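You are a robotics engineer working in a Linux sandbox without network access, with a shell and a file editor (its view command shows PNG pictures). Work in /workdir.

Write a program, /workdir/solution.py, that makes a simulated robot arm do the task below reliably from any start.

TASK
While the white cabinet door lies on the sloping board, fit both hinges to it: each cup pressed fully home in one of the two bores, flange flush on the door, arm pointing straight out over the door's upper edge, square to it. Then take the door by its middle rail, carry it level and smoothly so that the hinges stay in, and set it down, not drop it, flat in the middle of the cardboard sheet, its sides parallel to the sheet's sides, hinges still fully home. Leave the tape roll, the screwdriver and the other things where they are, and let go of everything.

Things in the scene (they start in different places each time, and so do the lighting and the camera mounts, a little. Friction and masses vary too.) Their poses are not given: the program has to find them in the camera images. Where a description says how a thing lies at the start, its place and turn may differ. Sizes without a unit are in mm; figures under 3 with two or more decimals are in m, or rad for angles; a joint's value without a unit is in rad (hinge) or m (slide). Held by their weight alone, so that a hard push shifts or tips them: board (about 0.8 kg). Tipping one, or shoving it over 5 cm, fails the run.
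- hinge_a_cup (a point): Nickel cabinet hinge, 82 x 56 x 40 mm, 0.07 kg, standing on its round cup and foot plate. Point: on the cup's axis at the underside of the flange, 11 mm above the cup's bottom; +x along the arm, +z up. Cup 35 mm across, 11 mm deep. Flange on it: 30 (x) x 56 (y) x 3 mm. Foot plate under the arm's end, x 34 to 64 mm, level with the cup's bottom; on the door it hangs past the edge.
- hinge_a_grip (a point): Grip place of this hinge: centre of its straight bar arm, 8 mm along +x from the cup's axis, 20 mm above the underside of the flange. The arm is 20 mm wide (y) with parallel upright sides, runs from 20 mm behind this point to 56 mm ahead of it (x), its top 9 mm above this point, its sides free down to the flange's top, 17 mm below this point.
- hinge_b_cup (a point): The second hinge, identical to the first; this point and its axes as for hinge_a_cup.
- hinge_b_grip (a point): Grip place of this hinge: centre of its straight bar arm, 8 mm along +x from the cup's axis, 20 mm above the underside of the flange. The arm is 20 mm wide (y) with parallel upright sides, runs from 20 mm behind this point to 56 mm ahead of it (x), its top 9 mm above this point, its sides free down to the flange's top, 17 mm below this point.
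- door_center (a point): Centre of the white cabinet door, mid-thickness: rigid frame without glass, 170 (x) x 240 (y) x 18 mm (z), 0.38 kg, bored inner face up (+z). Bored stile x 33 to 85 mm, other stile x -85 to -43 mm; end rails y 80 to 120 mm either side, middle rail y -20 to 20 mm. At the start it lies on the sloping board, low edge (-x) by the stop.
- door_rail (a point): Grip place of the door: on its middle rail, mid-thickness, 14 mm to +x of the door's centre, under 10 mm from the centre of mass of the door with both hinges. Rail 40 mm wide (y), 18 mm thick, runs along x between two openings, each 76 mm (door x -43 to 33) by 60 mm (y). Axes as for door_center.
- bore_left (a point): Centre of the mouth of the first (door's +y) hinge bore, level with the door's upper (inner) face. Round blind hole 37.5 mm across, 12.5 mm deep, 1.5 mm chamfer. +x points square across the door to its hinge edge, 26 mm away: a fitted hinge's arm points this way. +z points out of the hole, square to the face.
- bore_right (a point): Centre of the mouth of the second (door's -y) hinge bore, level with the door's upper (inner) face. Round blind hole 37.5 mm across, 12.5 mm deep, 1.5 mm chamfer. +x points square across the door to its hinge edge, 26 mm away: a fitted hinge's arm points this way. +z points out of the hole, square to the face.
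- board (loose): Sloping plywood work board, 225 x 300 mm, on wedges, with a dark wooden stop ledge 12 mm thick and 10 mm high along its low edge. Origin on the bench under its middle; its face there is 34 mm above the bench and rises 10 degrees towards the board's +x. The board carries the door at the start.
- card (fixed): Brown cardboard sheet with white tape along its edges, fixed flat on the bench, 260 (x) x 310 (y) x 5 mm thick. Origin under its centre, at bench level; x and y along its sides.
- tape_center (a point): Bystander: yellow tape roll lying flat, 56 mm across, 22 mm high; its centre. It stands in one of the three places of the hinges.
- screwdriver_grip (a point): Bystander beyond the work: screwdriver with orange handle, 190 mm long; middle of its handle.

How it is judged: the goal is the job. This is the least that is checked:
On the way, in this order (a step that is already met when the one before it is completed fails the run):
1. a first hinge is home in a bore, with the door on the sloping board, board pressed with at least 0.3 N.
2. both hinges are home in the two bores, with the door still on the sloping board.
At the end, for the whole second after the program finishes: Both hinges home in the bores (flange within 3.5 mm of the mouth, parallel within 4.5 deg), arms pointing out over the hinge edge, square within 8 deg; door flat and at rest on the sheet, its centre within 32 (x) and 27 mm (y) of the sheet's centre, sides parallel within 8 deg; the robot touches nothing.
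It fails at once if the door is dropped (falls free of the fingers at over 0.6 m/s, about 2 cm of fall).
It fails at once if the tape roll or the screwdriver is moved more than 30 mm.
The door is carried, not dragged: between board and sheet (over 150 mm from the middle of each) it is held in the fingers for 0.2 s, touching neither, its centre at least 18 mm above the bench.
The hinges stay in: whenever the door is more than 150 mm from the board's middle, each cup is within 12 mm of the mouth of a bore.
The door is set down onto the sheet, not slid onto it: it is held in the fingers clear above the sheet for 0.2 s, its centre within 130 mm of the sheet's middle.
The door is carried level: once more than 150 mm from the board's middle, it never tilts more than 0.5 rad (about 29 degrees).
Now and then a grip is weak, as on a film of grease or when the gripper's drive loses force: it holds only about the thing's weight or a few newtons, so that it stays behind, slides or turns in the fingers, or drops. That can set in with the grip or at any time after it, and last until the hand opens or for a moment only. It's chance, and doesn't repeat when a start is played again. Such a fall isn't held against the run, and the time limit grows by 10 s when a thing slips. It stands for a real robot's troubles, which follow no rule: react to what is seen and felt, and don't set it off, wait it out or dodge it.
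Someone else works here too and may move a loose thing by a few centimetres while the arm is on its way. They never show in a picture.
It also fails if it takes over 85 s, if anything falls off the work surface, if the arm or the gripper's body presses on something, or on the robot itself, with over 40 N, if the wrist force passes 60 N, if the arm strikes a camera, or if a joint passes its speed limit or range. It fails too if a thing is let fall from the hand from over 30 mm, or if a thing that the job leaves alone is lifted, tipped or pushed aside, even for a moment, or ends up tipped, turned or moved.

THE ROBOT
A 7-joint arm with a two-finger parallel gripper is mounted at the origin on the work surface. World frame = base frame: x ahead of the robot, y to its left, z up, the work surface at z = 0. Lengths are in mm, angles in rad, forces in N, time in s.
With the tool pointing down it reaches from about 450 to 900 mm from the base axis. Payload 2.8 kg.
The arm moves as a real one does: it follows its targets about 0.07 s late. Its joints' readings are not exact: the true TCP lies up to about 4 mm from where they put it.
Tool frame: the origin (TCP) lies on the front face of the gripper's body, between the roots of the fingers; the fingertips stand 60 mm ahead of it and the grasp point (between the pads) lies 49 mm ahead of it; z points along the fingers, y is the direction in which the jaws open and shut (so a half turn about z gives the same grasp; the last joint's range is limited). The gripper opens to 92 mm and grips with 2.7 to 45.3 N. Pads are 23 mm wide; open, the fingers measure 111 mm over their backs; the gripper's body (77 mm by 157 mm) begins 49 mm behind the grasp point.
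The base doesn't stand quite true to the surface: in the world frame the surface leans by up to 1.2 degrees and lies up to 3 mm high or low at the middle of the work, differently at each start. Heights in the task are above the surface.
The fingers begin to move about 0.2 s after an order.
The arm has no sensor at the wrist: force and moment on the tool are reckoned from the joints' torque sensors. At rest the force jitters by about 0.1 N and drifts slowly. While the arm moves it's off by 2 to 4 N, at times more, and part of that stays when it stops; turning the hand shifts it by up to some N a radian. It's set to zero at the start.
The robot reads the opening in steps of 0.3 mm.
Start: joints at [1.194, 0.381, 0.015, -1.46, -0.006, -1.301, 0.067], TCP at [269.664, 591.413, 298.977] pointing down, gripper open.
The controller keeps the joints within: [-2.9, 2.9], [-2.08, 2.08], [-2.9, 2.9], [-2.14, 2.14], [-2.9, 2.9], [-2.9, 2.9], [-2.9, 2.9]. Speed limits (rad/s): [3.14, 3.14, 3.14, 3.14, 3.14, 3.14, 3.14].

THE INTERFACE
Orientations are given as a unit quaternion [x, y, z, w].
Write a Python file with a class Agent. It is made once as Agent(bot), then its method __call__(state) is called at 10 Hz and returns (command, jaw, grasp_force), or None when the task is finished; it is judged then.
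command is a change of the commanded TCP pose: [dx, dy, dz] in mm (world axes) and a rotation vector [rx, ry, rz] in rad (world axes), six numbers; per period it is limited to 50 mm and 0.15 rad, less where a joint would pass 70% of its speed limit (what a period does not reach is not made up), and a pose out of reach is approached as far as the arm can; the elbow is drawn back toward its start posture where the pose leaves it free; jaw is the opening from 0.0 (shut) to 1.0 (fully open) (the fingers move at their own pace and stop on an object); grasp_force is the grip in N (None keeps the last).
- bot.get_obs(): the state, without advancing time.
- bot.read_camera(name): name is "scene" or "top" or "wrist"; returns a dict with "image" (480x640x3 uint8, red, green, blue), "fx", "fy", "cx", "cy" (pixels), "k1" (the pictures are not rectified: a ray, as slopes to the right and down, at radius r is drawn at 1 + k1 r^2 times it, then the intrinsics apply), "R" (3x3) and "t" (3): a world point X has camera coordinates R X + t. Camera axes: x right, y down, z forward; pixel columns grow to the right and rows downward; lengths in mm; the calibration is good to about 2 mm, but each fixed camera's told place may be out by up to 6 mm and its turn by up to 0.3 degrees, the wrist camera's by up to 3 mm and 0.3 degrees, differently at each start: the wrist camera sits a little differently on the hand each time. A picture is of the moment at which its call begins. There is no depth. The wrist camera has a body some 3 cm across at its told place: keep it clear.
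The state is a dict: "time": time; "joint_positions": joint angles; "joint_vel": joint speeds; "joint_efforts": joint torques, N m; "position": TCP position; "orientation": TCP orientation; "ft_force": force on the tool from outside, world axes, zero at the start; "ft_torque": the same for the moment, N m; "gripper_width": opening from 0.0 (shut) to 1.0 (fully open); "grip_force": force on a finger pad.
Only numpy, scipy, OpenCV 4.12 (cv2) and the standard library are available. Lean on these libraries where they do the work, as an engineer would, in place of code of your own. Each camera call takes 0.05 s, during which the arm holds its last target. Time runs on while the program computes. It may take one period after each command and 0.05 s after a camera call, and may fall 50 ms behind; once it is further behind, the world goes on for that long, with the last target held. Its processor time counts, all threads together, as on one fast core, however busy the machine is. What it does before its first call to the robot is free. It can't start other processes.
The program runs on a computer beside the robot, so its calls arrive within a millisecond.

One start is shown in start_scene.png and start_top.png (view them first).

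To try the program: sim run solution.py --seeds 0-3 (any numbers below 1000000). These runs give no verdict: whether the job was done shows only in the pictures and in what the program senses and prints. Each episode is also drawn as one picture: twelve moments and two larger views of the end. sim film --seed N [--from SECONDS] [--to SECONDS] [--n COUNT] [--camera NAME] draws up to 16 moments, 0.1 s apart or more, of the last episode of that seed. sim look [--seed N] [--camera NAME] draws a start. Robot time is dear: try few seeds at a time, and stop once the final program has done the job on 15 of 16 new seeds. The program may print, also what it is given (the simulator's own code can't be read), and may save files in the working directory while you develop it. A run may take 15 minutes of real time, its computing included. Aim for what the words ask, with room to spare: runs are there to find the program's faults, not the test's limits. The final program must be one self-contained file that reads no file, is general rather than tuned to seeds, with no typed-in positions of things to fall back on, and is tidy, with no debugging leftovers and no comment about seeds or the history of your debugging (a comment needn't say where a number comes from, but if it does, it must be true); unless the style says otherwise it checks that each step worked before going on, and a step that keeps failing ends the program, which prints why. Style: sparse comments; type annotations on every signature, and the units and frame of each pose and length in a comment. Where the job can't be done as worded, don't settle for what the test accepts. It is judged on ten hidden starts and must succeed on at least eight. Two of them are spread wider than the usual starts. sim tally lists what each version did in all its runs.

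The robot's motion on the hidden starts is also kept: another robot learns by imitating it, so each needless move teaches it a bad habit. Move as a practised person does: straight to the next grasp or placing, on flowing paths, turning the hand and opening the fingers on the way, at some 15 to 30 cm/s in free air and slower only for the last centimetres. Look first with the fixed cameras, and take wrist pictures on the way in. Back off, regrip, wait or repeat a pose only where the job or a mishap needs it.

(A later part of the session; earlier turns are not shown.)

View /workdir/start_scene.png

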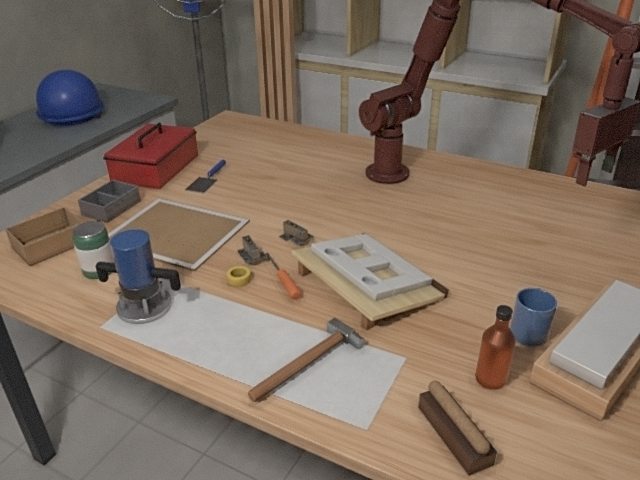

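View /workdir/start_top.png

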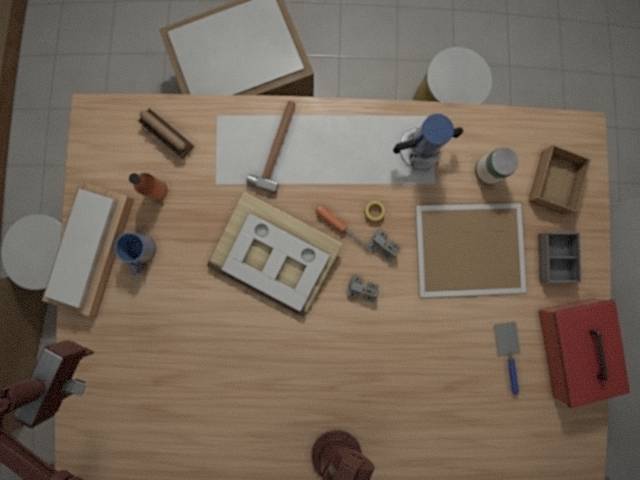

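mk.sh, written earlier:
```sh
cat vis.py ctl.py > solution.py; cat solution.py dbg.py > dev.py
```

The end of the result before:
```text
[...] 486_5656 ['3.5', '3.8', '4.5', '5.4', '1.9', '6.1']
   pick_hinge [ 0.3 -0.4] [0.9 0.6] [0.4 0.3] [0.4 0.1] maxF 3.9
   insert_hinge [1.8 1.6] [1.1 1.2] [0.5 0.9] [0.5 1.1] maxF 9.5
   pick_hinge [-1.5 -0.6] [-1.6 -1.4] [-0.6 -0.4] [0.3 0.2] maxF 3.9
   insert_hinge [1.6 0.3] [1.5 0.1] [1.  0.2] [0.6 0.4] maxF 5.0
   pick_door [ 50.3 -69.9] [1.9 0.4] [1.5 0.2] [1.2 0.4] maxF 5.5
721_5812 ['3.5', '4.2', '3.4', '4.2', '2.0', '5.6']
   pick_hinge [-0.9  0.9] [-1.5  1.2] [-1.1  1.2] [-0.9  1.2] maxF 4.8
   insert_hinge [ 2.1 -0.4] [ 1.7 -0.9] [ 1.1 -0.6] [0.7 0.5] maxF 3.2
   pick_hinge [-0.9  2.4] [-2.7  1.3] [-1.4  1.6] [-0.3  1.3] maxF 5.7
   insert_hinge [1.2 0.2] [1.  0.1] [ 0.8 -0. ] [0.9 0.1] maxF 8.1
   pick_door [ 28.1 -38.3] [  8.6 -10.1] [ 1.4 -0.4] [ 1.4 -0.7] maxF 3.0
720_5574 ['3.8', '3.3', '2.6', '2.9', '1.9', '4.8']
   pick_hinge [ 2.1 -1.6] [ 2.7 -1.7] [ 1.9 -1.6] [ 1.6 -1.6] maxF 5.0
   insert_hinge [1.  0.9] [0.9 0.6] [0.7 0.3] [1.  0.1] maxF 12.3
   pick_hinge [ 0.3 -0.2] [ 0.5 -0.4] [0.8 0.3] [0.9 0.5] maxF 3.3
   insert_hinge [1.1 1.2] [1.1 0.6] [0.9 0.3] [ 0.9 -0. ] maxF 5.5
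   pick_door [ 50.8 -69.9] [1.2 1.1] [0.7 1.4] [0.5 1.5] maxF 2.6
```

```bash
cd /workdir; python3 - <<'E'
s=open('ctl.py').read()
s=s.replace("scene.bores[index] @ pose((0, 0, 1.5)) @","scene.bores[index] @ BORE_AIM @").replace("18, entry_speed=32","20, entry_speed=35")
s=s.replace("HINGE_OPENING, RAIL_OPENING =","BORE_AIM = pose((-0.8, 0, 1.5))  # mm, bore frame: the arm runs a little outwards as it descends\nHINGE_OPENING, RAIL_OPENING =")
open('ctl.py','w').write(s)
E
cat > t1.py <<'E'
def _tamper(s, st, r):
    k = G.setdefault('k', int(abs(s.bot.pics[0]['t'][0] * 10)) % 3)
    if s.phase == 'insert_hinge' and 'done' not in G and st['time'] - s.t0 > (0.7, 1.1, 1.5)[k]:
        G['n'] = G.get('n', 0) + 1
        if G['n'] > 2: G['done'] = 1; print('dropped at', st['time'], st['position'])
        else: return r[0], 23 / 92, r[2]
    return r
Agent.tamper = _tamper
E
sh mk.sh; cat dev.py t1.py > dev1.py; sim run dev1.py --seeds 20-23 | tee o.txt
```

```text
seed 20: ran (11.17 s, 2.12 s of it while the program computed)
  peaks (forces smoothed over 0.04 s; joint_speed as a share of its limit): {'wrist_N': 3.46, 'joint_speed': 0.63}; upsets: ['hinge_a was moved 26 mm at 2.8 s']
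  printed:
    dropped at 5.0667 [507.93  73.09 169.23]
    Mishap at 5.4 s: it slipped out of the fingers.
    Giving up: the hinge is not to be found upright.
    tag 418_5671 maxcpu 0.878 door [-79.8 596.6  24.6][ 2.6 -9.9 27. ] toperr [-0.  1.] [-2.  1.]
    hinges [ -44.7 -124.2   50.1][ 0.8  4.2 23.2] [-101.6 -348.1  -28.5][ 6.1  8.9 70.8] seats
seed 21: ran (29.53 s, 1.73 s of it while the program computed)
  peaks (forces smoothed over 0.04 s; joint_speed as a share of its limit): {'wrist_N': 10.77, 'joint_speed': 0.59}
  printed:
    dropped at 5.2 [533.39 147.6  175.2 ]
    Mishap at 5.3 s: the hinge is not where the fingers took it.
    Done: both hinges are home and the door lies on the sheet.
    tag 598_5942 maxcpu 0.929 door [0.7 1.3 3.2][0.2 1.1 0.1] toperr [ -5. -10.] [-8. -9.] [-7. -6.]
    hinges [-1.  -0.2  0.5][0.5 0.4 0.4] [-0.9 -0.2  0.4][-0.3  0.4  0.4] seats [ 0.8 -0.1  0. ] [-0.2  0.3  0. ]
seed 22: ran (11.57 s, 1.77 s of it while the program computed)
  peaks (forces smoothed over 0.04 s; joint_speed as a share of its limit): {'wrist_N': 4.27, 'joint_speed': 0.47}
  printed:
    dropped at 5.9667 [440.24 269.55 168.01]
    Mishap at 6.1 s: the hinge is not where the fingers took it.
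    Giving up: the hinge is not to be found upright.
    tag 794_5760 maxcpu 1.155 door [-211.9  661.5   25.8][ 1.6 -9.5 18.9] toperr [ 2. -1.] [ 2. -4.]
    hinges [-14.  -73.9  43.8][0.1 1.7 4. ] [  55.9 -412.2  -56.7][ 14.8   0.4 176.5] seats
seed 23: ran (14.94 s, 1.74 s of it while the program computed)
  peaks (forces smoothed over 0.04 s; joint_speed as a share of its limit): {'wrist_N': 4.03, 'joint_speed': 0.19}; upsets: ['hinge_a was moved 27 mm at 2.0 s']
  printed:
    dropped at 5.85 [612.57 348.31 159.25]
    Mishap at 6.0 s: the hinge is not where the fingers took it.
    Giving up: the hinge is not to be found upright.
    tag 486_5656 maxcpu 1.174 door [179.1 616.2  28.3][ -2.6 -10.1 -30.5] toperr [-3.  0.] [18. 16.]
    hinges [  43.7 -289.8  -58.3][ -1.9  10.8 -20.2] [189.8 -65.8 -86. ][ -13.6    3.2 -150.6] seats
seed 20 drawn, picture: /workdir/pics/film_41_20.png
seed 21 drawn, picture: /workdir/pics/film_41_21.png
seed 22 drawn, picture: /workdir/pics/film_41_22.png
seed 23 drawn, picture: /workdir/pics/film_41_23.png
4 run
```

```bash
cd /workdir; cat > h.py <<'E'
from dv import *
import sys
ims=[]
for tag in sys.argv[1:]:
    d=load(tag);P=[p for p in d['pics'] if p['name']=='wrist'];ims.append(np.hstack([p['image'][:400,:,::-1] for p in P[-4:-1]]))
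cv2.imwrite('v.png',np.vstack(ims))
E
python3 h.py 418_5671 794_5760 486_5656; tail -5 d/r_486_5656.txt
```

View /workdir/v.png

```text
 11.60  pic 14 door True [540.33 315.18  39.72] [ -5.94  -9.29 -28.86] 0.74 234
 11.60  pic 14 hinge False [530.26  69.15  13.88] [ -0.57   0.24 -49.03] 0.0 193
 12.94  pic 15 door True [539.78 315.12  40.05] [ -5.89  -9.29 -28.74] 0.77 378
 12.94  pic 15 hinge False [530.26  69.15  13.88] [ -0.57   0.24 -49.03] 0.0 193
 12.94 MISHAP in look_around the hinge is not to be found upright
```

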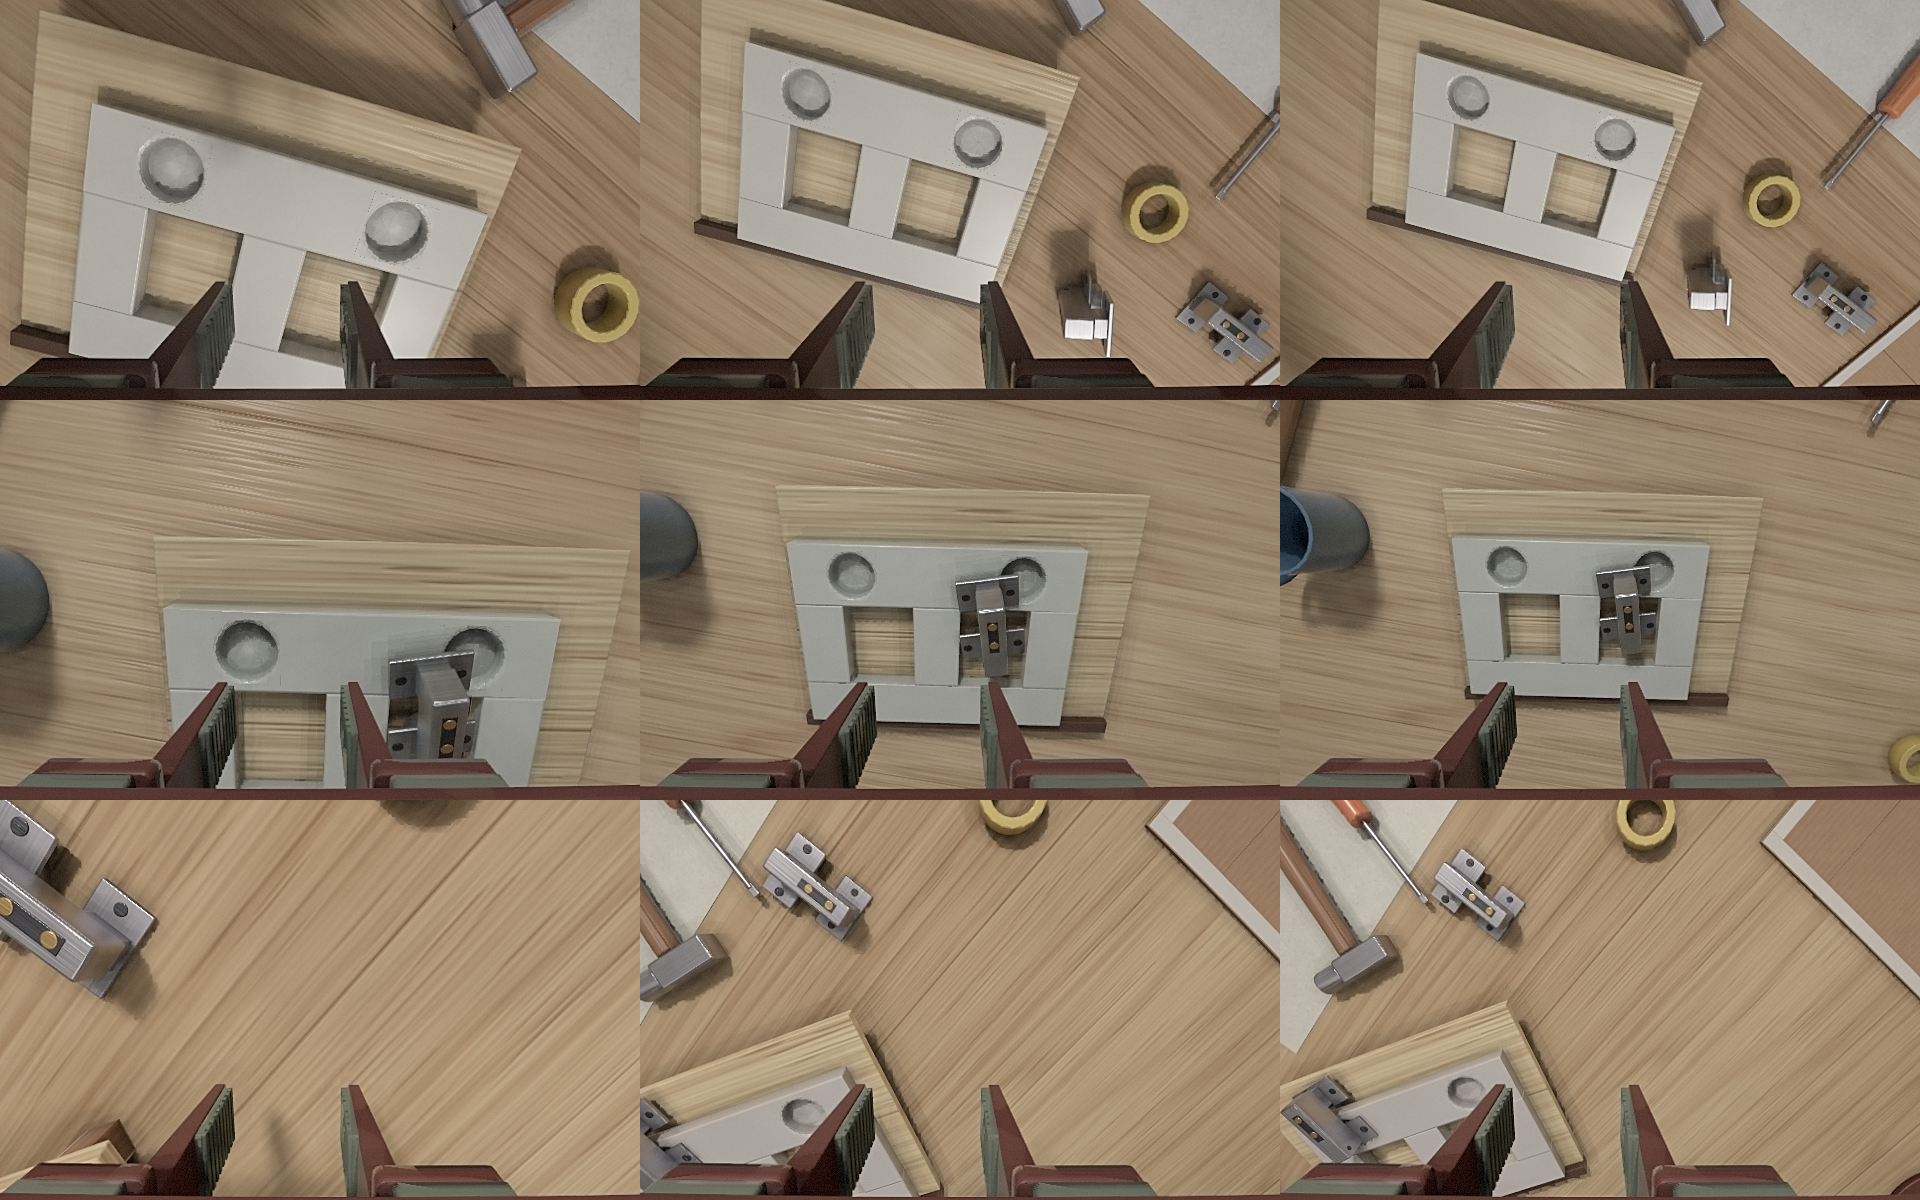

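```bash
cd /workdir; python3 - <<'E'
def rep(s,a,b):
    assert a in s,a
    return s.replace(a,b)
s=open('ctl.py').read()
a=s.index("    def find_hinge(");b=s.index("    def see_hinge(")
s=s[:a]+'''    def find_hinge(self, view: View, index: int, plane: Array, span: float, cov: Array,
                   leans: Sequence[Array] = (np.eye(4),)) -> Estimate:
        """Search within span (mm) on a plane for a hinge that is not the other one."""
        fit = Estimate(self.hinges[index].pose, cov)
        for _, frame in search_hinges(view, plane, (span, span), 5):
            own, other = (np.linalg.norm(hinge_middle(frame) - hinge_middle(self.hinges[i].pose))
                          for i in (index, 1 - index))
            for lean in leans:
                if other > min(own, 40) and fit.support < GOOD_FIT:
                    again = refine(view, HINGE, Estimate(frame @ lean, cov), (6, 4, 2, 2))
                    fit = best(fit, again) if again.count >= 90 else fit
        return fit

'''+s[b:]
a=s.index("    def recover_hinge(");b=s.index("class Held:")
s=s[:a]+'''    def recover_hinge(self, view: View, index: int) -> bool:
        """Search widely for a hinge that stands or leans on the bench, the board or the door."""
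        last, loose = self.hinges[index].pose @ pose((25, 0, 0)), spread((4, 4, 10), (10, 10, 5))
        fit = Estimate(last, loose)
        for leans in (LEANS[:1], LEANS[1:]):
            for height in (11, 32, 53, 74):
                if fit.support < GOOD_FIT:
                    fit = best(fit, self.find_hinge(view, index, self.flat(last, height), 190, loose, leans))
        if fit.support < FAIR_FIT or tilt(fit.pose) > np.radians(42):
            return False
        self.hinges[index] = fit
        return True


'''+s[b:]
s=rep(s,"GOOD_FIT, FAIR_FIT =","LEANS = [pose((36, 0, 29), (roll, pitch, 0)) @ pose((-36, 0, -29))  # mm, hinge frame, about the slot\n         for roll in (0, 0.33, -0.33) for pitch in (0, 0.25, -0.25, 0.5, -0.5)]\nGOOD_FIT, FAIR_FIT =")
a=s.index("    def let_go(");b=s.index("    def look_around(")
s=s[:a]+'''    def let_go(self, index: int | None) -> Steps:
        """After a mishap: put back what is still in the fingers, open them and draw back."""
        scene, arm, held = self.scene, self.arm, self.held
        last = None if held is None else arm.hand @ held.fit.pose
        yield from arm.brake()
        if held is not None:
            if arm.width > held.width - 6 and np.linalg.norm((last - held.origin)[:3, 3]) > 3:
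                with suppress(Lost):
                    yield from self.put_back(index is None)
                last = arm.hand @ held.fit.pose
            if np.linalg.norm((last - held.origin)[:2, 3]) < 25:
                last = held.origin
            thing = Estimate(last, spread((2, 2, 2), (1, 1, 2)), count=1)
            if index is None:
                scene.move_door(thing)
            else:
                scene.hinges[index] = thing
        self.held = None
        yield from arm.release(RAIL_OPENING if index is None else HINGE_OPENING)
        low = scene.door.pose @ RAIL_GRIP if index is None else scene.hinges[index].pose @ HINGE_GRIP
        if arm.target[2] < low[2, 3] + 30:
            yield from arm.back_off(min(low[2, 3] + 35 - arm.target[2], 45))

    def put_back(self, is_door: bool) -> Steps:
        """Lower a slipping thing onto the place it was taken from."""
        arm, held = self.arm, self.held
        rest = held.origin @ inv(held.fit.pose if is_door else held.taken)
        off = (inv(rest) @ to_pose(arm.target))[:3, 3]
        if np.linalg.norm(off[:2]) > 8 or off[2] > 45:
            route = Route(10, self.scene.door.pose[2, 3] + (0 if is_door else 95), 10, speed=200, accel=500)
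            yield from arm.travel(lambda: rest @ pose((0, 0, 12 if is_door else 35)), route, each=self.feel)
        floor = rest[2, 3] - (3 if is_door else 0)
        if (yield from arm.press(4, arm.target[2] - floor, 25)) and not is_door:
            arm.grip = 3.0  # lets a hinge that has turned swivel flat
            yield from arm.hold(2)
            yield from arm.press(4, arm.target[2] - floor, 25)

'''+s[b:]
s=rep(s,"for height in (240, 300):","for height in (220, 310):")
s=rep(s,'''        if index is not None and scene.see_hinge(scene.picture(arm)[0], index):
            return
''','''        standing = index is not None and abs((inv(scene.bench) @ last)[2, 3] - 11) < 8
        if standing and scene.see_hinge(scene.picture(arm)[0], index):
            return
''')
open('ctl.py','w').write(s)
s=open('vis.py').read().replace("from copy","from contextlib import suppress\nfrom copy");open('vis.py','w').write(s)
E
cat > i.py <<'E'
from dv import *
import solution as S
for tag in('794_5760','486_5656','418_5671'):
    d=load(tag)
    for c in [p for p in d['pics'] if p['name']=='wrist'][-3:-1]:
        v=S.View(c,S.View(c).camera@d['mount']);v.hide(tool(c['st']),S.hand_hulls(42));ev={e[0]:e for e in c['ev']}
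        sc=S.Scene.__new__(S.Scene);sc.bench=np.eye(4);last=ev['hinge'][2]
        if tag=='486_5656': last=pose((620,330,60))
        sc.hinges=[S.Estimate(last,np.eye(6)),S.Estimate(pose({'418_5671':(470,-100,11),'486_5656':(720,0,11)}.get(tag,(0,0,0))),np.eye(6))]
        t=time.process_time();ok=sc.recover_hinge(v,0);h=sc.hinges[0];print(tag,ok,h.pose[:3,3],np.degrees(S.to_vector(h.pose,0)[3:]),round(h.support,2),round(time.process_time()-t,1))
E
cat > t2.py <<'E'
def _tamper(s, st, r):
    k = G.setdefault('k', int(abs(s.bot.pics[0]['t'][0] * 10)) % 3)
    if s.phase in('place_door','let_go','put_back') and 'done' not in G and (G.get('n') or st['time'] - s.t0 > (0.9, 2.0, 3.0)[k]):
        if not G.get('n'): print('weak at', st['time'], st['position'])
        G['n'] = 1
        if r[1] > 0.1: G['done'] = 1
        else: return r[0], r[1], 2.7
    return r
Agent.tamper = _tamper
E
sh mk.sh; python3 i.py; cat dev.py t2.py > dev2.py; sim run dev2.py --seeds 21-23 | tee o.txt
```

```text
794_5760 False [442.64 298.66  97.07] [ 1.19 -8.32 12.65] 0.0 3.2
794_5760 False [442.64 298.66  97.07] [ 1.19 -8.32 12.65] 0.0 2.7
486_5656 False [620. 330.  60.] [0. 0. 0.] 0.0 2.7
486_5656 True [621.28 354.82  55.44] [ -4.28  -6.97 -17.76] 0.8 0.7
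418_5671 False [503.29 159.42  98.17] [ 1.53 -6.45 45.17] 0.0 3.2
418_5671 False [503.29 159.42  98.17] [ 1.53 -6.45 45.17] 0.0 2.9
seed 21: ran (23.72 s, 0.42 s of it while the program computed)
  peaks (forces smoothed over 0.04 s; joint_speed as a share of its limit): {'wrist_N': 9.08, 'joint_speed': 0.57}
  printed:
    weak at 18.2167 [413.24 140.98 142.97]
    Done: both hinges are home and the door lies on the sheet.
    tag 598_5942 maxcpu 0.128 door [0.6 1.4 3.4][0.2 1.1 0.1] toperr [ -5. -10.] [-8. -9.] [-7. -6.]
    hinges [-1.  -0.3  0.3][0.5 0.3 0.3] [-1.  -0.1  0.4][-0.4  0.3 -0.1] seats [ 0.4  0.1 -0. ] [-0.1  0.3 -0.2]
seed 22: ran (45.32 s, 2.92 s of it while the program computed)
  peaks (forces smoothed over 0.04 s; joint_speed as a share of its limit): {'wrist_N': 7.09, 'joint_speed': 0.47}
  printed:
    weak at 22.7417 [ 487.15 -228.14  137.57]
    Mishap at 23.0 s: it slipped out of the fingers.
    Done: both hinges are home and the door lies on the sheet.
    tag 794_5760 maxcpu 2.989 door [ 2.  -1.2  2.7][-0.4  0.7 -0.3] toperr [ 2. -1.] [ 2. -4.] [-0. -0.]
    hinges [ 0.1  0.1 -0.2][ 0.3  0.2 -0.4] [0.3 0.2 0.1][-0.1  0.1  0.4] seats [ 0.2 -0.7  0.3] [0.1 0.3 0.1] [-0.4  0.3 -1.1] [-0.4  0.1 -0.2]
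seed 23: ran (37.43 s, 0.98 s of it while the program computed)
  peaks (forces smoothed over 0.04 s; joint_speed as a share of its limit): {'wrist_N': 7.13, 'joint_speed': 0.47}; upsets: ['hinge_a was moved 27 mm at 2.0 s']
  printed:
    weak at 22.7333 [ 414.18 -198.55  138.12]
    Mishap at 22.9 s: it slipped out of the fingers.
    Done: both hinges are home and the door lies on the sheet.
    tag 486_5656 maxcpu 0.639 door [ 1.2 -1.4 -4. ][ 0.5 -0.2  0.1] toperr [-3.  0.] [18. 16.] [-3.  1.]
    hinges [-0.   0.4 -0. ][ 0.4  0.3 -0.2] [0.8 0.1 0.1][-0.5  0.3 -4.5] seats [0.3 0.8 0.6] [0.1 0.7 0.9] [-0.3  0.   0.7]
seed 21 drawn, picture: /workdir/pics/film_44_21.png
seed 22 drawn, picture: /workdir/pics/film_44_22.png
seed 23 drawn, picture: /workdir/pics/film_44_23.png
3 run
```

View /workdir/pics/film_44_22.png

```bash
cd /workdir; awk '$1>22' d/r_486_5656.txt | grep -v "heldH\|door False" | head -50; python3 show.py 486_5656 log 22.5 24; python3 show.py 598_5942 log 18 21.6 | cut -c1-120| awk 'NR%3==0'; tail -8 d/r_598_5942.txt
```

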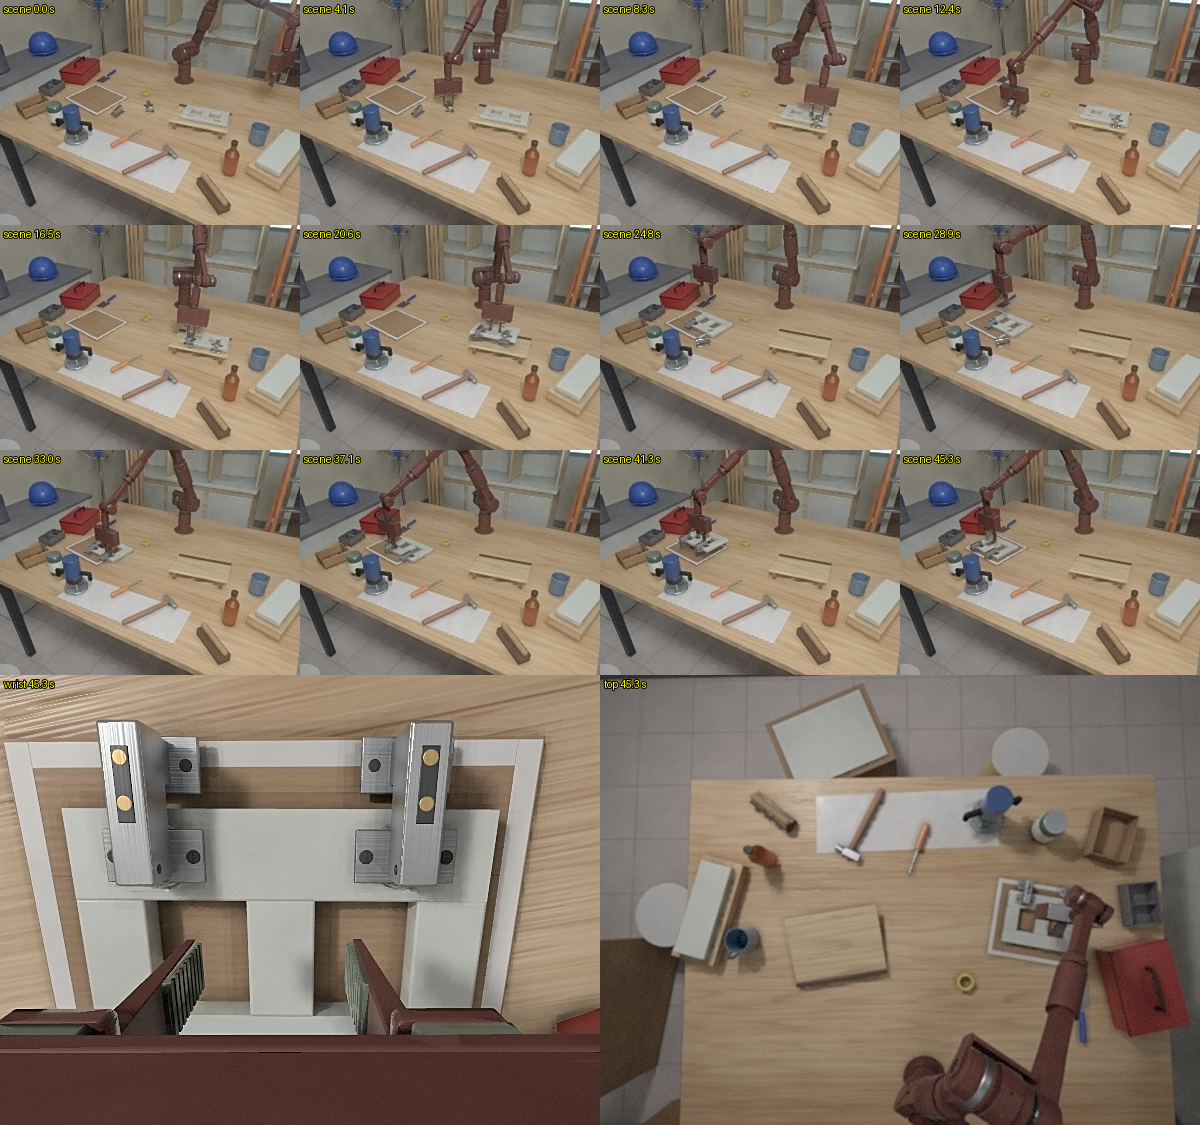

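```text
 22.93 MISHAP in place_door it slipped out of the fingers
 22.93 let_go
 23.93 look_around
 24.83  pic 37 door True [ 386.65 -245.75   19.27] [-0.68 -0.28 -2.04] 0.99 417
 24.83  pic 37 hinge True [ 509.84 -166.2    26.28] [ -0.07   0.63 -22.24] 0.74 129
 24.83  pic 37 hinge True [ 443.67 -317.78   29.63] [-0.82  0.15 -6.74] 0.92 254
 24.83 pick_hinge
 25.38  pic 38 hinge True [ 509.91 -165.94   25.16] [ -0.06   0.99 -22.1 ] 0.81 109
 25.83  pic 39 hinge True [ 510.96 -164.47   21.15] [  0.4    2.62 -22.09] 0.97 241
 26.08  pic 40 hinge True [ 511.21 -164.11   20.32] [  0.58   3.07 -22.07] 0.98 243
 26.33  pic 41 hinge True [ 511.41 -164.     20.3 ] [  0.66   3.35 -22.09] 0.97 250
 26.58  pic 42 hinge True [ 511.53 -164.     20.55] [  0.71   3.51 -22.11] 0.97 236
 27.23 insert_hinge
 27.78  pic 44 door True [ 386.55 -245.94   19.35] [-0.68 -0.2  -2.08] 0.86 114
 28.03  pic 45 door True [ 386.61 -245.76   19.45] [-0.6  -0.12 -2.1 ] 0.71 135
 28.28  pic 46 door True [ 387.3  -245.75   20.37] [-0.67 -0.03 -2.11] 0.9 205
 28.53  pic 47 door True [ 387.49 -245.73   20.46] [-0.68  0.05 -2.13] 0.92 197
 28.78  pic 48 door True [ 387.34 -245.7    20.49] [-0.67  0.13 -2.15] 0.87 176
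 30.03  pic 49 door True [ 387.45 -245.61   20.61] [-0.64  0.25 -2.19] 0.84 150
 30.38 pick_door
 30.58  pic 50 door True [ 387.39 -245.48   20.53] [-0.61  0.34 -2.23] 0.82 157
 30.83  pic 51 door True [ 387.29 -245.57   20.76] [-0.59  0.4  -2.24] 0.91 190
 31.08  pic 52 door True [ 387.01 -245.68   20.43] [-0.57  0.35 -2.21] 0.93 283
 31.08  pic 52 hinge True [ 448.31 -177.78   28.9 ] [-0.46  0.45 -2.2 ] 0.93 242
 31.08  pic 52 hinge True [ 443.93 -317.84   30.16] [-0.92  0.65 -6.92] 0.91 197
 31.33  pic 53 door True [ 386.84 -245.52   19.85] [-0.64  0.11 -2.1 ] 0.96 283
 31.33  pic 53 hinge True [ 448.32 -177.52   28.28] [-0.43  0.24 -2.19] 0.96 215
 31.33  pic 53 hinge True [ 444.08 -317.74   29.9 ] [-1.02  0.33 -6.75] 0.93 215
 31.58  pic 54 door True [ 387.14 -245.43   19.85] [-0.64  0.01 -2.06] 0.94 252
 31.58  pic 54 hinge True [ 448.49 -177.38   28.25] [-0.27  0.12 -2.21] 0.96 207
 31.58  pic 54 hinge True [ 444.22 -317.63   29.82] [-1.07  0.22 -6.7 ] 0.92 215
 32.33 place_door
 32.63  pic 55 heldD True [-18.62   0.19  -6.05] [ 0.02 -0.16 -0.03] 0.78 137
 33.48  pic 56 heldD True [-18.6    0.26  -6.21] [-0.05 -0.22 -0.02] 0.84 138
 33.73  pic 57 heldD True [-18.59   0.26  -6.25] [-0.03 -0.24 -0.01] 0.79 138
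 35.98  pic 58 door True [ 371.17 -315.65   20.21] [-0.59 -0.34  1.91] 0.98 293
 35.98  pic 58 hinge True [ 427.72 -243.22   28.76] [-0.19 -0.08  1.73] 0.92 211
 35.98  pic 58 hinge True [ 433.24 -383.46   30.4 ] [-1.04 -0.04 -2.59] 0.92 217
22.53 [ 426.4  -157.71   89.28] [ -7.33 -36.21  -2.32] -0.07 F [-2.44 -5.74 -6.16] w40.0 g45.0 q [-0.35 -2.09 -0.21] 0.000
22.63 [ 420.96 -178.87   89.23] [ -7.4  -36.36  -2.44] -0.05 F [-2.05 -4.13 -5.76] w40.0 g45.0 q [-0.36 -2.07 -0.29] 0.000
22.73 [ 415.52 -200.08   89.17] [ -7.46 -36.44  -3.34] -0.04 F [-1.78 -4.81 -6.49] w40.0 g45.0 q [-0.36 -2.06 -0.37] 0.003
22.83 [ 410.4  -221.44   88.95] [ -7.81 -36.27  -5.46] -0.02 F [-1.5  -5.25 -3.75] w40.2 g2.7 q [-0.37 -2.04 -0.44] 0.000
22.93 [ 406.52 -243.34   88.73] [ -6.66 -24.97  -6.4 ] -0.01 F [-2.47 -3.35  0.39] w9.4 g0.0 q [-0.37 -2.03 -0.52] 0.000
23.03 [ 402.85 -261.89   87.34] [ -4.08 -10.65  -5.48] -0.01 F [-2.1  -4.06  0.13] w1.1 g0.0 q [-0.37 -2.01 -0.58] 0.000
23.13 [ 400.44 -270.18   86.2 ] [-1.67 -2.37 -4.33] -0.01 F [-1.81 -4.17  0.79] w0.5 g0.0 q [-0.37 -2.   -0.6 ] 0.000
23.23 [ 399.5  -272.5    85.06] [-0.72 -0.04 -3.19] -0.01 F [-2.02 -4.71 -0.14] w0.5 g0.0 q [-0.37 -2.   -0.61] 0.000
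23.33 [ 399.05 -272.12   84.22] [-0.28 -0.43 -2.36] -0.01 F [-1.6  -4.56  0.18] w0.5 g0.0 q [-0.37 -2.   -0.61] 0.000
23.43 [ 398.21 -271.51   83.57] [ 0.53 -0.94  2.27] -0.01 F [-1.48 -3.7  -0.41] w16.4 g0.0 q [-0.37 -2.   -0.61] 0.000
23.53 [ 397.95 -271.61   84.  ] [ 0.7  -0.6  12.26] -0.01 F [-1.94 -4.87 -0.05] w41.0 g0.0 q [-0.37 -2.   -0.61] 0.000
23.63 [ 397.58 -271.54   89.46] [ 0.96 -0.38 19.66] -0.01 F [-1.52 -4.08 -0.61] w60.4 g0.0 q [-0.38 -2.   -0.61] 0.000
23.73 [ 397.86 -271.63  101.1 ] [ 0.58 -0.05 18.44] -0.01 F [-1.21 -4.38 -0.76] w63.6 g0.0 q [-0.38 -1.99 -0.6 ] 0.000
23.83 [ 398.42 -271.59  113.7 ] [-0.01  0.01  9.81] -0.01 F [-1.4  -5.01 -0.33] w63.8 g0.0 q [-0.39 -1.98 -0.59] 0.000
23.93 [ 398.77 -271.43  122.13] [-1.3   0.91  5.68] -0.01 F [-1.48 -4.9   0.05] w64.1 g0.0 q [-0.39 -1.97 -0.58] 0.003
18.22 [415.03 139.43  94.02] [ -1.12 -38.24  -1.24] -0.23 F [ 0.51 -1.22 -3.28] w40.0 g45.0 q [-0.54 -2.08  0.6 ] 0.000
18.52 [417.55  72.96  94.69] [ -1.24 -37.69  -2.24] -0.19 F [ 0.76 -0.47 -4.42] w40.2 g2.7 q [-0.58 -2.09  0.39] 0.001
18.82 [417.8    6.5   93.92] [  0.91 -37.16  -1.83] -0.15 F [-0.33 -0.32 -4.23] w40.2 g2.7 q [-0.61 -2.09  0.18] 0.000
19.12 [420.17 -59.29  93.52] [  0.95 -37.29  -1.78] -0.11 F [ 1.04 -0.29 -5.07] w40.2 g2.7 q [-0.62 -2.07 -0.04] 0.000
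19.42 [ 423.35 -125.74   93.32] [  0.16 -36.77  -1.93] -0.07 F [ 0.45  0.61 -3.57] w40.2 g2.7 q [-0.62 -2.02 -0.26] 0.00
19.72 [ 425.01 -194.86   93.39] [  0.91 -33.58  -2.36] -0.02 F [ 0.25 -0.15 -3.85] w40.2 g2.7 q [-0.61 -1.96 -0.45] 0.00
20.02 [ 427.32 -260.18   92.96] [  0.83 -34.13  -3.78] 0.02 F [-0.38 -0.93 -3.74] w40.2 g2.7 q [-0.58 -1.88 -0.61] 0.000
20.32 [ 428.86 -325.66   86.43] [ -0.37 -27.19 -14.19] 0.06 F [ 0.16 -1.96 -4.48] w40.2 g2.7 q [-0.51 -1.79 -0.74] 0.000
20.62 [ 426.51 -367.25   60.72] [ -0.49  -2.21 -17.14] 0.07 F [ 0.16 -1.4  -3.05] w40.2 g2.7 q [-0.45 -1.75 -0.81] 0.001
20.97 [ 426.88 -369.37   38.14] [-2.18 -0.4  -6.33] 0.07 F [ 0.9  -0.   -3.57] w40.2 g2.7 q [-0.4  -1.76 -0.81] 0.002
21.27 [ 425.   -368.87   29.11] [-0.74 -0.97 -1.32] 0.07 F [ 1.37 -1.43 -3.28] w40.2 g2.7 q [-0.36 -1.77 -0.79] 0.000
21.57 [ 424.97 -368.92   28.85] [-0.71 -0.92 -1.06] 0.07 F [0.72 0.18 3.93] w40.0 g45.0 q [-0.33 -1.78 -0.78] 0.000
 16.62  pic 32 hinge True [471.36 258.2   60.86] [ -3.46  -9.11 -16.71] 0.93 197
 16.62  pic 32 hinge True [429.61 124.87  63.28] [ -4.17  -8.82 -17.14] 0.93 211
 17.27 place_door
 17.57  pic 33 heldD True [-17.68  -0.62  -8.49] [ 0.13 -7.24 -0.15] 0.81 166
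 20.72  pic 34 heldD True [-17.65  -0.54  -8.54] [ 0.15 -7.02 -0.08] 0.78 165
 22.27  pic 35 door True [ 406.48 -370.35   22.8 ] [-0.43  0.81  4.06] 0.91 292
 22.27  pic 35 hinge True [ 459.57 -296.62   30.83] [0.09 1.16 4.34] 0.93 209
 22.27  pic 35 hinge True [ 469.43 -436.11   31.81] [-0.81  1.12  3.97] 0.93 217
```

```bash
cd /workdir && cat mk.sh && cat vis.py
```

```bash
cd /workdir && cat ctl.py | head -420
```

```bash
cd /workdir && cat ctl.py | tail -n +421; cat dbg.py
```

```text
cat vis.py ctl.py > solution.py; cat solution.py dbg.py > dev.py
"""Fit two hinges to a cabinet door, then carry the door to the cardboard sheet.

Lengths are in mm, angles in rad, forces in N, times in s. A pose is a 4x4 matrix, body to
world unless its comment names another frame. The body frames are those of the task:
hinge at the cup point, door at its centre, card under its centre, tool at the TCP.
"""
from collections.abc import Callable, Generator, Sequence
from contextlib import suppress
from copy import copy
from dataclasses import dataclass, field, replace
from functools import cached_property
from typing import Any

import cv2
import numpy as np
from scipy.spatial.transform import Rotation

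Array = np.ndarray
cv2.setNumThreads(1)

SLOPE = np.radians(10.0)
JAW_SPAN = 92.0  # mm, full opening
BORE_X, BORE_Y, FACE_Z = 59.0, 70.0, 9.0  # mm, door frame
BAR = np.array([[-12.0, -10.0, 3.0], [64.0, 10.0, 29.0]])  # mm, hinge frame: corners of the arm


# ---------------------------------------------------------------- geometry

def pose(xyz: Sequence[float] = (0, 0, 0), rotvec: Sequence[float] = (0, 0, 0)) -> Array:
    out = np.eye(4)
    out[:3, :3] = cv2.Rodrigues(np.array(rotvec, float))[0]
    out[:3, 3] = xyz
    return out


def inv(frame: Array) -> Array:
    return np.linalg.inv(frame)


def apply(frame: Array, points: Array) -> Array:
    return points @ frame[:3, :3].T + frame[:3, 3]


def twist(frame: Array) -> Array:
    """Shift (mm) and rotation vector (rad) of a pose."""
    return np.r_[frame[:3, 3], Rotation.from_matrix(frame[:3, :3]).as_rotvec()]


def heading(frame: Array) -> float:
    return float(np.arctan2(frame[1, 0], frame[0, 0]))


def tilt(frame: Array) -> float:
    return float(np.arccos(np.clip(frame[2, 2], -1, 1)))


def box(low: Sequence[float], high: Sequence[float]) -> Array:
    """Corners of a box, mm, in the frame of its arguments."""
    return np.array(np.meshgrid(*zip(low, high)), float).reshape(3, -1).T


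def spread(shift: Sequence[float], turn_deg: Sequence[float]) -> Array:
    """Pose covariance, body frame, from standard deviations in mm and degrees."""
    return np.diag(np.r_[shift, np.radians(turn_deg)] ** 2)


# ---------------------------------------------------------------- pictures

class View:
    """One picture with its calibration and a mask of what hides the scene."""

    def __init__(self, shot: dict[str, Any], camera: Array | None = None) -> None:
        self.image = shot["image"]
        self.focal = np.array([shot["fx"], shot["fy"]])
        self.centre = np.array([shot["cx"], shot["cy"]])
        self.k1 = shot["k1"]
        told = np.eye(4)
        told[:3, :3], told[:3, 3] = shot["R"], shot["t"]
        self.camera = inv(told) if camera is None else camera  # camera to world, mm
        self.from_world = inv(self.camera)
        self.hidden = np.zeros(self.image.shape[:2], np.uint8)

    @cached_property
    def log_rgb(self) -> Array:
        table = np.log(np.arange(256, dtype=np.float32) + 20)
        return cv2.GaussianBlur(cv2.LUT(self.image, table), (3, 3), 0.7)

    def project(self, frame: Array, points: Array) -> Array:
        """Pixels of points given in mm in the frame."""
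        p = apply(self.from_world @ frame, points)
        ray = np.clip(p[..., :2] / np.maximum(p[..., 2:], 1.0), -1.3, 1.3)
        return ray * (1 + self.k1 * (ray ** 2).sum(-1, keepdims=True)) * self.focal + self.centre

    def hide(self, frame: Array, hulls: Sequence[Array]) -> None:
        """Mask convex bodies whose corners are given in mm in the frame."""
        for corners in hulls:
            outline = cv2.convexHull(np.rint(self.project(frame, corners)).astype(np.int32))
            cv2.fillConvexPoly(self.hidden, outline, 1)

    def sample(self, pixels: Array) -> tuple[Array, Array]:
        """Log colour at a 2-D array of pixels, and whether each is in plain sight."""
        grid = pixels.astype(np.float32)
        hidden = cv2.remap(self.hidden, grid, None, cv2.INTER_NEAREST, borderValue=1)
        colour = cv2.remap(self.log_rgb, grid, None, cv2.INTER_LINEAR, borderMode=cv2.BORDER_REPLICATE)
        return colour, hidden == 0


def hand_hulls(opening: float) -> list[Array]:
    """The gripper as the wrist camera sees it, mm, tool frame, for an opening in mm."""
    hulls = [box((-20, -60, -26), (23.8, 80, -25))]
    for side in (1, -1):
        y = side * opening / 2
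        hulls.append(np.r_[box((-12.5, y - side * 0.5, 60), (11, y + side * 8, 61)),
                           box((-13, y - side * 0.5, 0), (13.5, y + side * 9, 1))])
        hulls.append(box((-14, y, -8), (14, y + side * 42, 1)))
    return hulls


# ---------------------------------------------------------------- edge models

# Colour mixes whose value falls on crossing an edge outwards; ANY takes every contrast.
WHITE, DARK, BRASS = (0, 0, 1), (-0.33, -0.34, -0.33), (1, 0, 0)
GREY, HAND, ANY = (-1.5, 0, 1.5), (-1, 0, 0), (0, 0, 0)


def line(a: Sequence[float], b: Sequence[float], out: Sequence[float], mix: Sequence[float],
         step: float, weight: float = 1.0) -> Array:
    """Edge samples (point, tangent, outward direction, mix, weight), mm, body frame."""
    start, run = np.array(a, float), np.subtract(b, a)
    length = np.linalg.norm(run)
    count = max(2, round(length / step))
    return np.array([[*(start + run * (i + 1) / (count + 1)), *(run / length), *out, *mix, weight]
                     for i in range(count)])


def rect(x0: float, x1: float, y0: float, y1: float, z: float, mix: Sequence[float], step: float,
         weight: float = 1.0, out: float = 1.0) -> Array:
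    """Edge samples round a rectangle, mm, body frame; out is -1 for a hole."""
    return np.vstack([line((x0, y0, z), (x0, y1, z), (-out, 0, 0), mix, step, weight),
                      line((x1, y0, z), (x1, y1, z), (out, 0, 0), mix, step, weight),
                      line((x0, y0, z), (x1, y0, z), (0, -out, 0), mix, step, weight),
                      line((x0, y1, z), (x1, y1, z), (0, out, 0), mix, step, weight)])


def disc(x: float, y: float, z: float, radius: float, mix: Sequence[float], count: int = 14,
         weight: float = 1.0) -> Array:
    """Edge samples round a disc, mm, body frame."""
    angles = np.linspace(0, 2 * np.pi, count, endpoint=False)
    return np.array([[x + radius * c, y + radius * s, z, -s, c, 0, c, s, 0, *mix, weight]
                     for c, s in zip(np.cos(angles), np.sin(angles))])


@dataclass
class Layer:
    """A flat pattern for the coarse search. Lengths in mm, body frame."""
    z: float
    cue: str  # "grey" or "light"
    weight: float
    inside: list[tuple[float, float, float, float]]  # x0, x1, y0, y1 where the cue is high
    outside: list[tuple[float, float, float, float]]  # where it is low
    holes: bool = False  # whether outside is drawn over inside


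@dataclass
class Model:
    edges: Array
    layers: Sequence[Layer] = ()
    radius: float = 0.0  # mm, holds the layers
    bevel: float = 0.0  # mm, how far the light can shift an edge
    wall: float = 0.0  # mm, height of the side walls under the edges
    solid: Array | None = None  # mm, body frame: corners of a box that hides edges below it
    templates: dict[float, Array] = field(default_factory=dict)  # by cell size


def around(x: float, y: float, half: float) -> tuple[float, float, float, float]:
    return x - half, x + half, y - half, y + half


BORE_RIMS = np.vstack([disc(BORE_X, y, 8.0, 19.2, DARK, 36, 0.6) for y in (BORE_Y, -BORE_Y)])
DOOR = Model(
    np.vstack([rect(-84.9, 84.9, -119.9, 119.9, 8.8, WHITE, 3.5),
               rect(-43.1, 33.1, 19.9, 80.1, 8.8, WHITE, 3.5, 1, -1),
               rect(-43.1, 33.1, -80.1, -19.9, 8.8, WHITE, 3.5, 1, -1)]),
    [Layer(9, "grey", 1.0, [(33, 85, -120, 120), (-85, -43, -120, 120), (-43, 33, 80, 120), (-43, 33, -20, 20),
                            (-43, 33, -120, -80)], [(-110, 110, -145, 145)])],
    182, bevel=0.5, wall=17.5)
HINGE = Model(
    np.vstack([rect(18.9, 52.9, -4.05, 4.05, 29.2, DARK, 2),
               disc(47.9, 0, 29.8, 3.3, BRASS), disc(28, 0, 29.8, 3.3, BRASS),
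               rect(-10.5, 62.5, -8.5, 8.5, 28.8, ANY, 3, 0.3),
               rect(-14.4, 14.4, -27.4, 27.4, 2.8, ANY, 3, 0.5), rect(34.6, 63.4, -24.4, 24.4, -7.7, ANY, 3, 0.5),
               *[disc(0, side * 22, 3.2, 3.95, DARK) for side in (1, -1)],
               *[disc(48.9, side * 18, -7.1, 3.5, DARK) for side in (1, -1)]]),
    [Layer(6, "grey", 0.7, [(-15, 15, -28, 28), (34, 64, -25, 25), (-12, 64, -10, 10)], [(-24, 73, -37, 37)]),
     Layer(29, "light", 1.0, [(-10, 62, -9, 9)], [(19, 24.5, -4, 4), (31.5, 44.5, -4, 4)], True),
     Layer(3, "light", 0.6, [(-14, 14, 13, 27), (-14, 14, -27, -13)], [around(0, 22, 3), around(0, -22, 3)], True),
     Layer(-7, "light", 0.3, [(35, 63, 12, 24), (35, 63, -24, -12)], [around(49, 18, 3), around(49, -18, 3)], True)],
    82, solid=BAR)
CARD = Model(
    np.vstack([rect(-130, 130, -155, 155, 5, GREY, 8), rect(-114, 114, -139, 139, 5, GREY, 8, 1, -1)]),
    [Layer(5, "grey", 0.5, [(-130, 130, -155, 155)], [(-114, 114, -139, 139)], True),
     Layer(5, "grey", 0.5, [(-130, 130, -155, 155)], [(-142, 142, -167, 167)])],
    222)
FINGERS = Model(np.vstack([line((23, -15, -25), (23, 25, -25), (1, 0, 0), HAND, 2)] + [
    edge for s in (1, -1) for edge in (
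        line((9, s * 46.8, 60), (-10, s * 46.8, 60), (0, -s, 0), HAND, 1),
        line((-11.7, s * 46, 58), (-11.7, s * 46, 32), (0, -s, 0), HAND, 2),
        line((10, s * 53.1, 58), (12.2, s * 54, 8), (0, s, 0), HAND, 2),
        line((10.1, s * 49.5, 60), (10.1, s * 53, 60), (1, 0, 0), HAND, 0.5))]))
NUDGES = np.array([pose((25 + x, y, 0), (0, 0, yaw)) @ pose((-25, 0, 0))  # mm, hinge frame
                   for x in np.linspace(-3, 3, 5) for y in np.linspace(-3, 3, 5) for yaw in np.linspace(-0.1, 0.1, 5)])
HINGE_HULLS = [box((-13, -11, 0), (65, 11, 30)), box((-18, -29, -11), (18, 29, 4)),
               box((33, -26, -11), (65, 26, -6))]  # mm, hinge frame


# ---------------------------------------------------------------- pose estimation

@dataclass
class Estimate:
    pose: Array  # body to world, mm
    cov: Array  # body frame, mm and rad
    support: float = 0.0  # share of the edges in sight found in place, in the worse of two directions
    count: int = 0  # edge samples in sight


def in_sight(view: View, model: Model, frame: Array, reach: int = 2) -> Array:
    """The model's edge samples that neither the mask nor the body itself hides."""
    edges = model.edges
    eye = (inv(frame) @ view.camera)[:3, 3]
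    if model.wall:
        # A side wall in sight has two edges; within one search's reach they count as one vague edge.
        sight = eye - edges[:, :3]
        width = (sight * edges[:, 6:9]).sum(1) * model.wall * view.focal[0] / sight[:, 2] ** 2
        wide = width > 2 * reach + 1
        thin, top, foot = edges[(width >= 0.7) & ~wide], edges[wide], edges[wide]
        thin[:, 2] -= 0.4 * model.wall
        top[:, :3] -= 0.4 * top[:, 6:9] + (0, 0, 0.3)
        foot[:, 2] -= model.wall
        foot[:, 9:12] = ANY
        thin[:, 12], top[:, 12], foot[:, 12] = 0.08, 0.4, 0.2
        edges = np.vstack([edges[width < 0.7], thin, top, foot, BORE_RIMS])
    if model.solid is not None:
        start = edges[:, :3]
        cuts = (model.solid[:, None] + [[[-1, -1, -30]], [[1, 1, -1]]] - start) / (eye - start + 1e-9)
        edges = edges[np.maximum(cuts.min(0).max(1), 0) > cuts.max(0).min(1)]
    return edges[view.sample(view.project(frame, edges[:, :3])[None])[1][0]]


def edge_offsets(view: View, edges: Array, frame: Array, reach: int) -> tuple[Array, Array, Array]:
    """Per sample: pixels to the picture's edge along the normal, its contrast, and the normal."""
    points = edges[:, :3]
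    at = view.project(frame, points)
    normal = (view.project(frame, points + 0.1 * edges[:, 3:6]) - at) @ [[0, 1], [-1, 0]]
    normal /= np.linalg.norm(normal, axis=1, keepdims=True) + 1e-9
    normal *= np.sign(((view.project(frame, points + 0.1 * edges[:, 6:9]) - at) * normal).sum(1))[:, None]
    steps = np.arange(-reach - 2, reach + 3)
    colour, seen = view.sample(at[:, None] + steps[:, None] * normal[:, None])
    fall = colour[:, :-2] - colour[:, 2:]
    mix = edges[:, 9:12]
    contrast = np.where(mix.any(1)[:, None], (fall * mix[:, None]).sum(2), np.abs(fall).mean(2))
    mid = contrast[:, 1:-1]
    peak = (mid >= contrast[:, :-2]) & (mid > contrast[:, 2:]) & seen[:, :-4] & seen[:, 4:]
    merit = np.minimum(mid, 0.3) * peak * np.exp(-0.5 * (steps[2:-2] / (reach + 0.5)) ** 2)
    rows, best = np.arange(len(edges)), merit.argmax(1)
    a, b, c = (contrast[rows, best + k] for k in range(3))
    offset = best - reach + np.clip(0.5 * (c - a) / np.maximum(2 * b - a - c, 1e-6), -0.5, 0.5)
    return offset, b * (merit[rows, best] > 0), normal


def refine(view: View, model: Model, prior: Estimate, reaches: Sequence[int],
           start: Array | None = None) -> Estimate:
    """Robust fit of the model's edges to the picture; reaches are search widths in pixels."""
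    frame = prior.pose if start is None else start
    prior_info = np.linalg.inv(prior.cov)
    for reach in reaches:
        edges = in_sight(view, model, frame, reach)
        if len(edges) < 20:
            return Estimate(prior.pose, prior.cov)
        offset, contrast, normal = edge_offsets(view, edges, frame, reach)
        to_camera = view.from_world @ frame
        p = apply(to_camera, edges[:, :3])
        scaled = normal * view.focal / p[:, 2:]
        slope = np.c_[scaled, -(scaled * p[:, :2]).sum(1) / p[:, 2]] @ to_camera[:3, :3]
        jacobian = np.c_[slope, np.cross(edges[:, :3], slope)]
        play = model.bevel * view.focal[0] / p[:, 2]
        trust = edges[:, 12] * np.clip((contrast - 0.02) / 0.08, 0, 1) / (1 + play ** 2)
        pull = prior_info @ twist(inv(frame) @ prior.pose)
        step = np.zeros(6)
        for width in (1.0, 0.6, 0.35, 0.25):
            weight = trust / (1 + ((offset - jacobian @ step) / (width * reach + 1.5 * play)) ** 2) ** 2
            info = jacobian.T @ (jacobian * weight[:, None]) + prior_info
            step = np.linalg.solve(info, jacobian.T @ (weight * offset) + pull)
        frame = frame @ pose(step[:3], step[3:])
    found = (np.abs(offset - jacobian @ step) < 1.2 + play) & (contrast > 0.04)
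    along_x = np.abs(edges[:, 3]) > 0.7
    support = min(edges[way & found, 12].sum() / (edges[way, 12].sum() + 1) for way in (along_x, ~along_x))
    return Estimate(frame, np.linalg.inv(info), float(support), len(edges))


def greyness(colour: Array) -> Array:
    """0 for wood and cardboard, 1 for white or metal."""
    return np.clip((0.36 - colour[..., 0] + colour[..., 2]) / 0.28, 0, 1)


def pattern(layer: Layer, radius: float, cell: float) -> Array:
    """Zero-sum template of a layer; rows along y, cell in mm."""
    half, fine = int(radius / cell), 4
    axis = (np.arange((2 * half + 1) * fine) - ((2 * half + 1) * fine - 1) / 2) * cell / fine
    masks = []
    for rects in (layer.inside, layer.outside):
        masks.append(np.any([np.outer((axis > y0) & (axis < y1), (axis > x0) & (axis < x1))
                             for x0, x1, y0, y1 in rects], 0))
    high, low = (masks[0] & ~masks[1], masks[1]) if layer.holes else (masks[0], masks[1] & ~masks[0])
    full = (high / high.sum() - low / low.sum()).astype(np.float32) * layer.weight * fine ** 2
    return cv2.resize(full, (2 * half + 1,) * 2, interpolation=cv2.INTER_AREA)


def search(view: View, model: Model, plane: Array, span: tuple[float, float], yaws: Array,
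           cell: float, count: int = 1) -> list[tuple[float, Array]]:
    """Best scores and poses of the model within span (mm) of the plane's origin, in its xy."""
    half = int(model.radius / cell)
    nx, ny = (int(s / cell) for s in span)
    gx, gy = np.meshgrid(np.arange(-nx - half, nx + half + 1) * cell, np.arange(-ny - half, ny + half + 1) * cell)
    maps = []
    for layer in model.layers:
        colour, seen = view.sample(view.project(plane, np.dstack([gx, gy, np.full_like(gx, layer.z)])))
        if layer.cue == "grey":
            cue = np.where(seen, greyness(colour), np.float32(0.5))
        else:
            light, seen = colour.mean(2), seen.astype(np.float32)
            local = cv2.GaussianBlur(light * seen, (0, 0), 6 / cell) / (cv2.GaussianBlur(seen, (0, 0), 6 / cell) + 1e-3)
            cue = np.clip((light - local) / 0.3, -1, 0.5) * seen
        maps.append(cue)
    image = cv2.merge(maps)
    if cell not in model.templates:
        model.templates[cell] = cv2.merge([pattern(layer, model.radius, cell) for layer in model.layers])
    template = model.templates[cell]
    scores = np.array([cv2.matchTemplate(image, cv2.warpAffine(
        template, cv2.getRotationMatrix2D((half, half), -np.degrees(yaw), 1), template.shape[:2]), cv2.TM_CCORR)
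        for yaw in yaws])
    found = []
    for _ in range(count):
        k, row, col = np.unravel_index(scores.argmax(), scores.shape)
        found.append((float(scores[k, row, col]), plane @ pose(((col - nx) * cell, (row - ny) * cell, 0), (0, 0, yaws[k]))))
        near = int(12 / cell) + 1
        scores[np.cos(yaws - yaws[k]) > 0.8, max(row - near, 0):row + near, max(col - near, 0):col + near] = -9
    return found


def hinge_marks(view: View, frame: Array) -> tuple[float, Array]:
    """How plainly the screws and the slot show as dark marks on grey near a hinge pose (mm)."""
    marks = np.array([(0, 22, 3), (0, -22, 3), (49, 18, -7), (49, -18, -7), (38, 0, 29), (21.5, 0, 29)])
    beside = np.array([(8.5, 0, 0)] * 4 + [(0, 7, 0)] * 2)
    points = np.vstack([marks, marks + beside, marks - beside])
    placed = np.einsum("nij,pj->npi", NUDGES[:, :3, :3], points) + NUDGES[:, None, :3, 3]
    colour, seen = view.sample(view.project(frame, placed))
    light, grey = colour.mean(2).reshape(-1, 3, 6), greyness(colour).reshape(-1, 3, 6)
    depth = np.tanh((light[:, 1:].min(1) - light[:, 0]) / 0.12)
    score = ((depth + grey[:, 1:].min(1)) * seen.reshape(-1, 3, 6).all(1)).mean(1) / 2
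    return float(score.max()), frame @ NUDGES[score.argmax()]


def hinge_middle(frame: Array) -> Array:
    """Middle of a hinge, mm, world frame."""
    return apply(frame, np.array([25.0, 0.0, 10.0]))


def search_hinges(view: View, plane: Array, span: tuple[float, float], count: int) -> list[tuple[float, Array]]:
    """Scores and poses of likely upright hinges, best first, within span (mm) on the plane."""
    found = []
    for score, frame in search(view, HINGE, plane, span, np.radians(np.arange(0, 360, 10)), 2.5, count):
        marks, frame = hinge_marks(view, frame)
        found.append((0.5 * score + marks, frame))
    return sorted(found, key=lambda hit: -hit[0])
```

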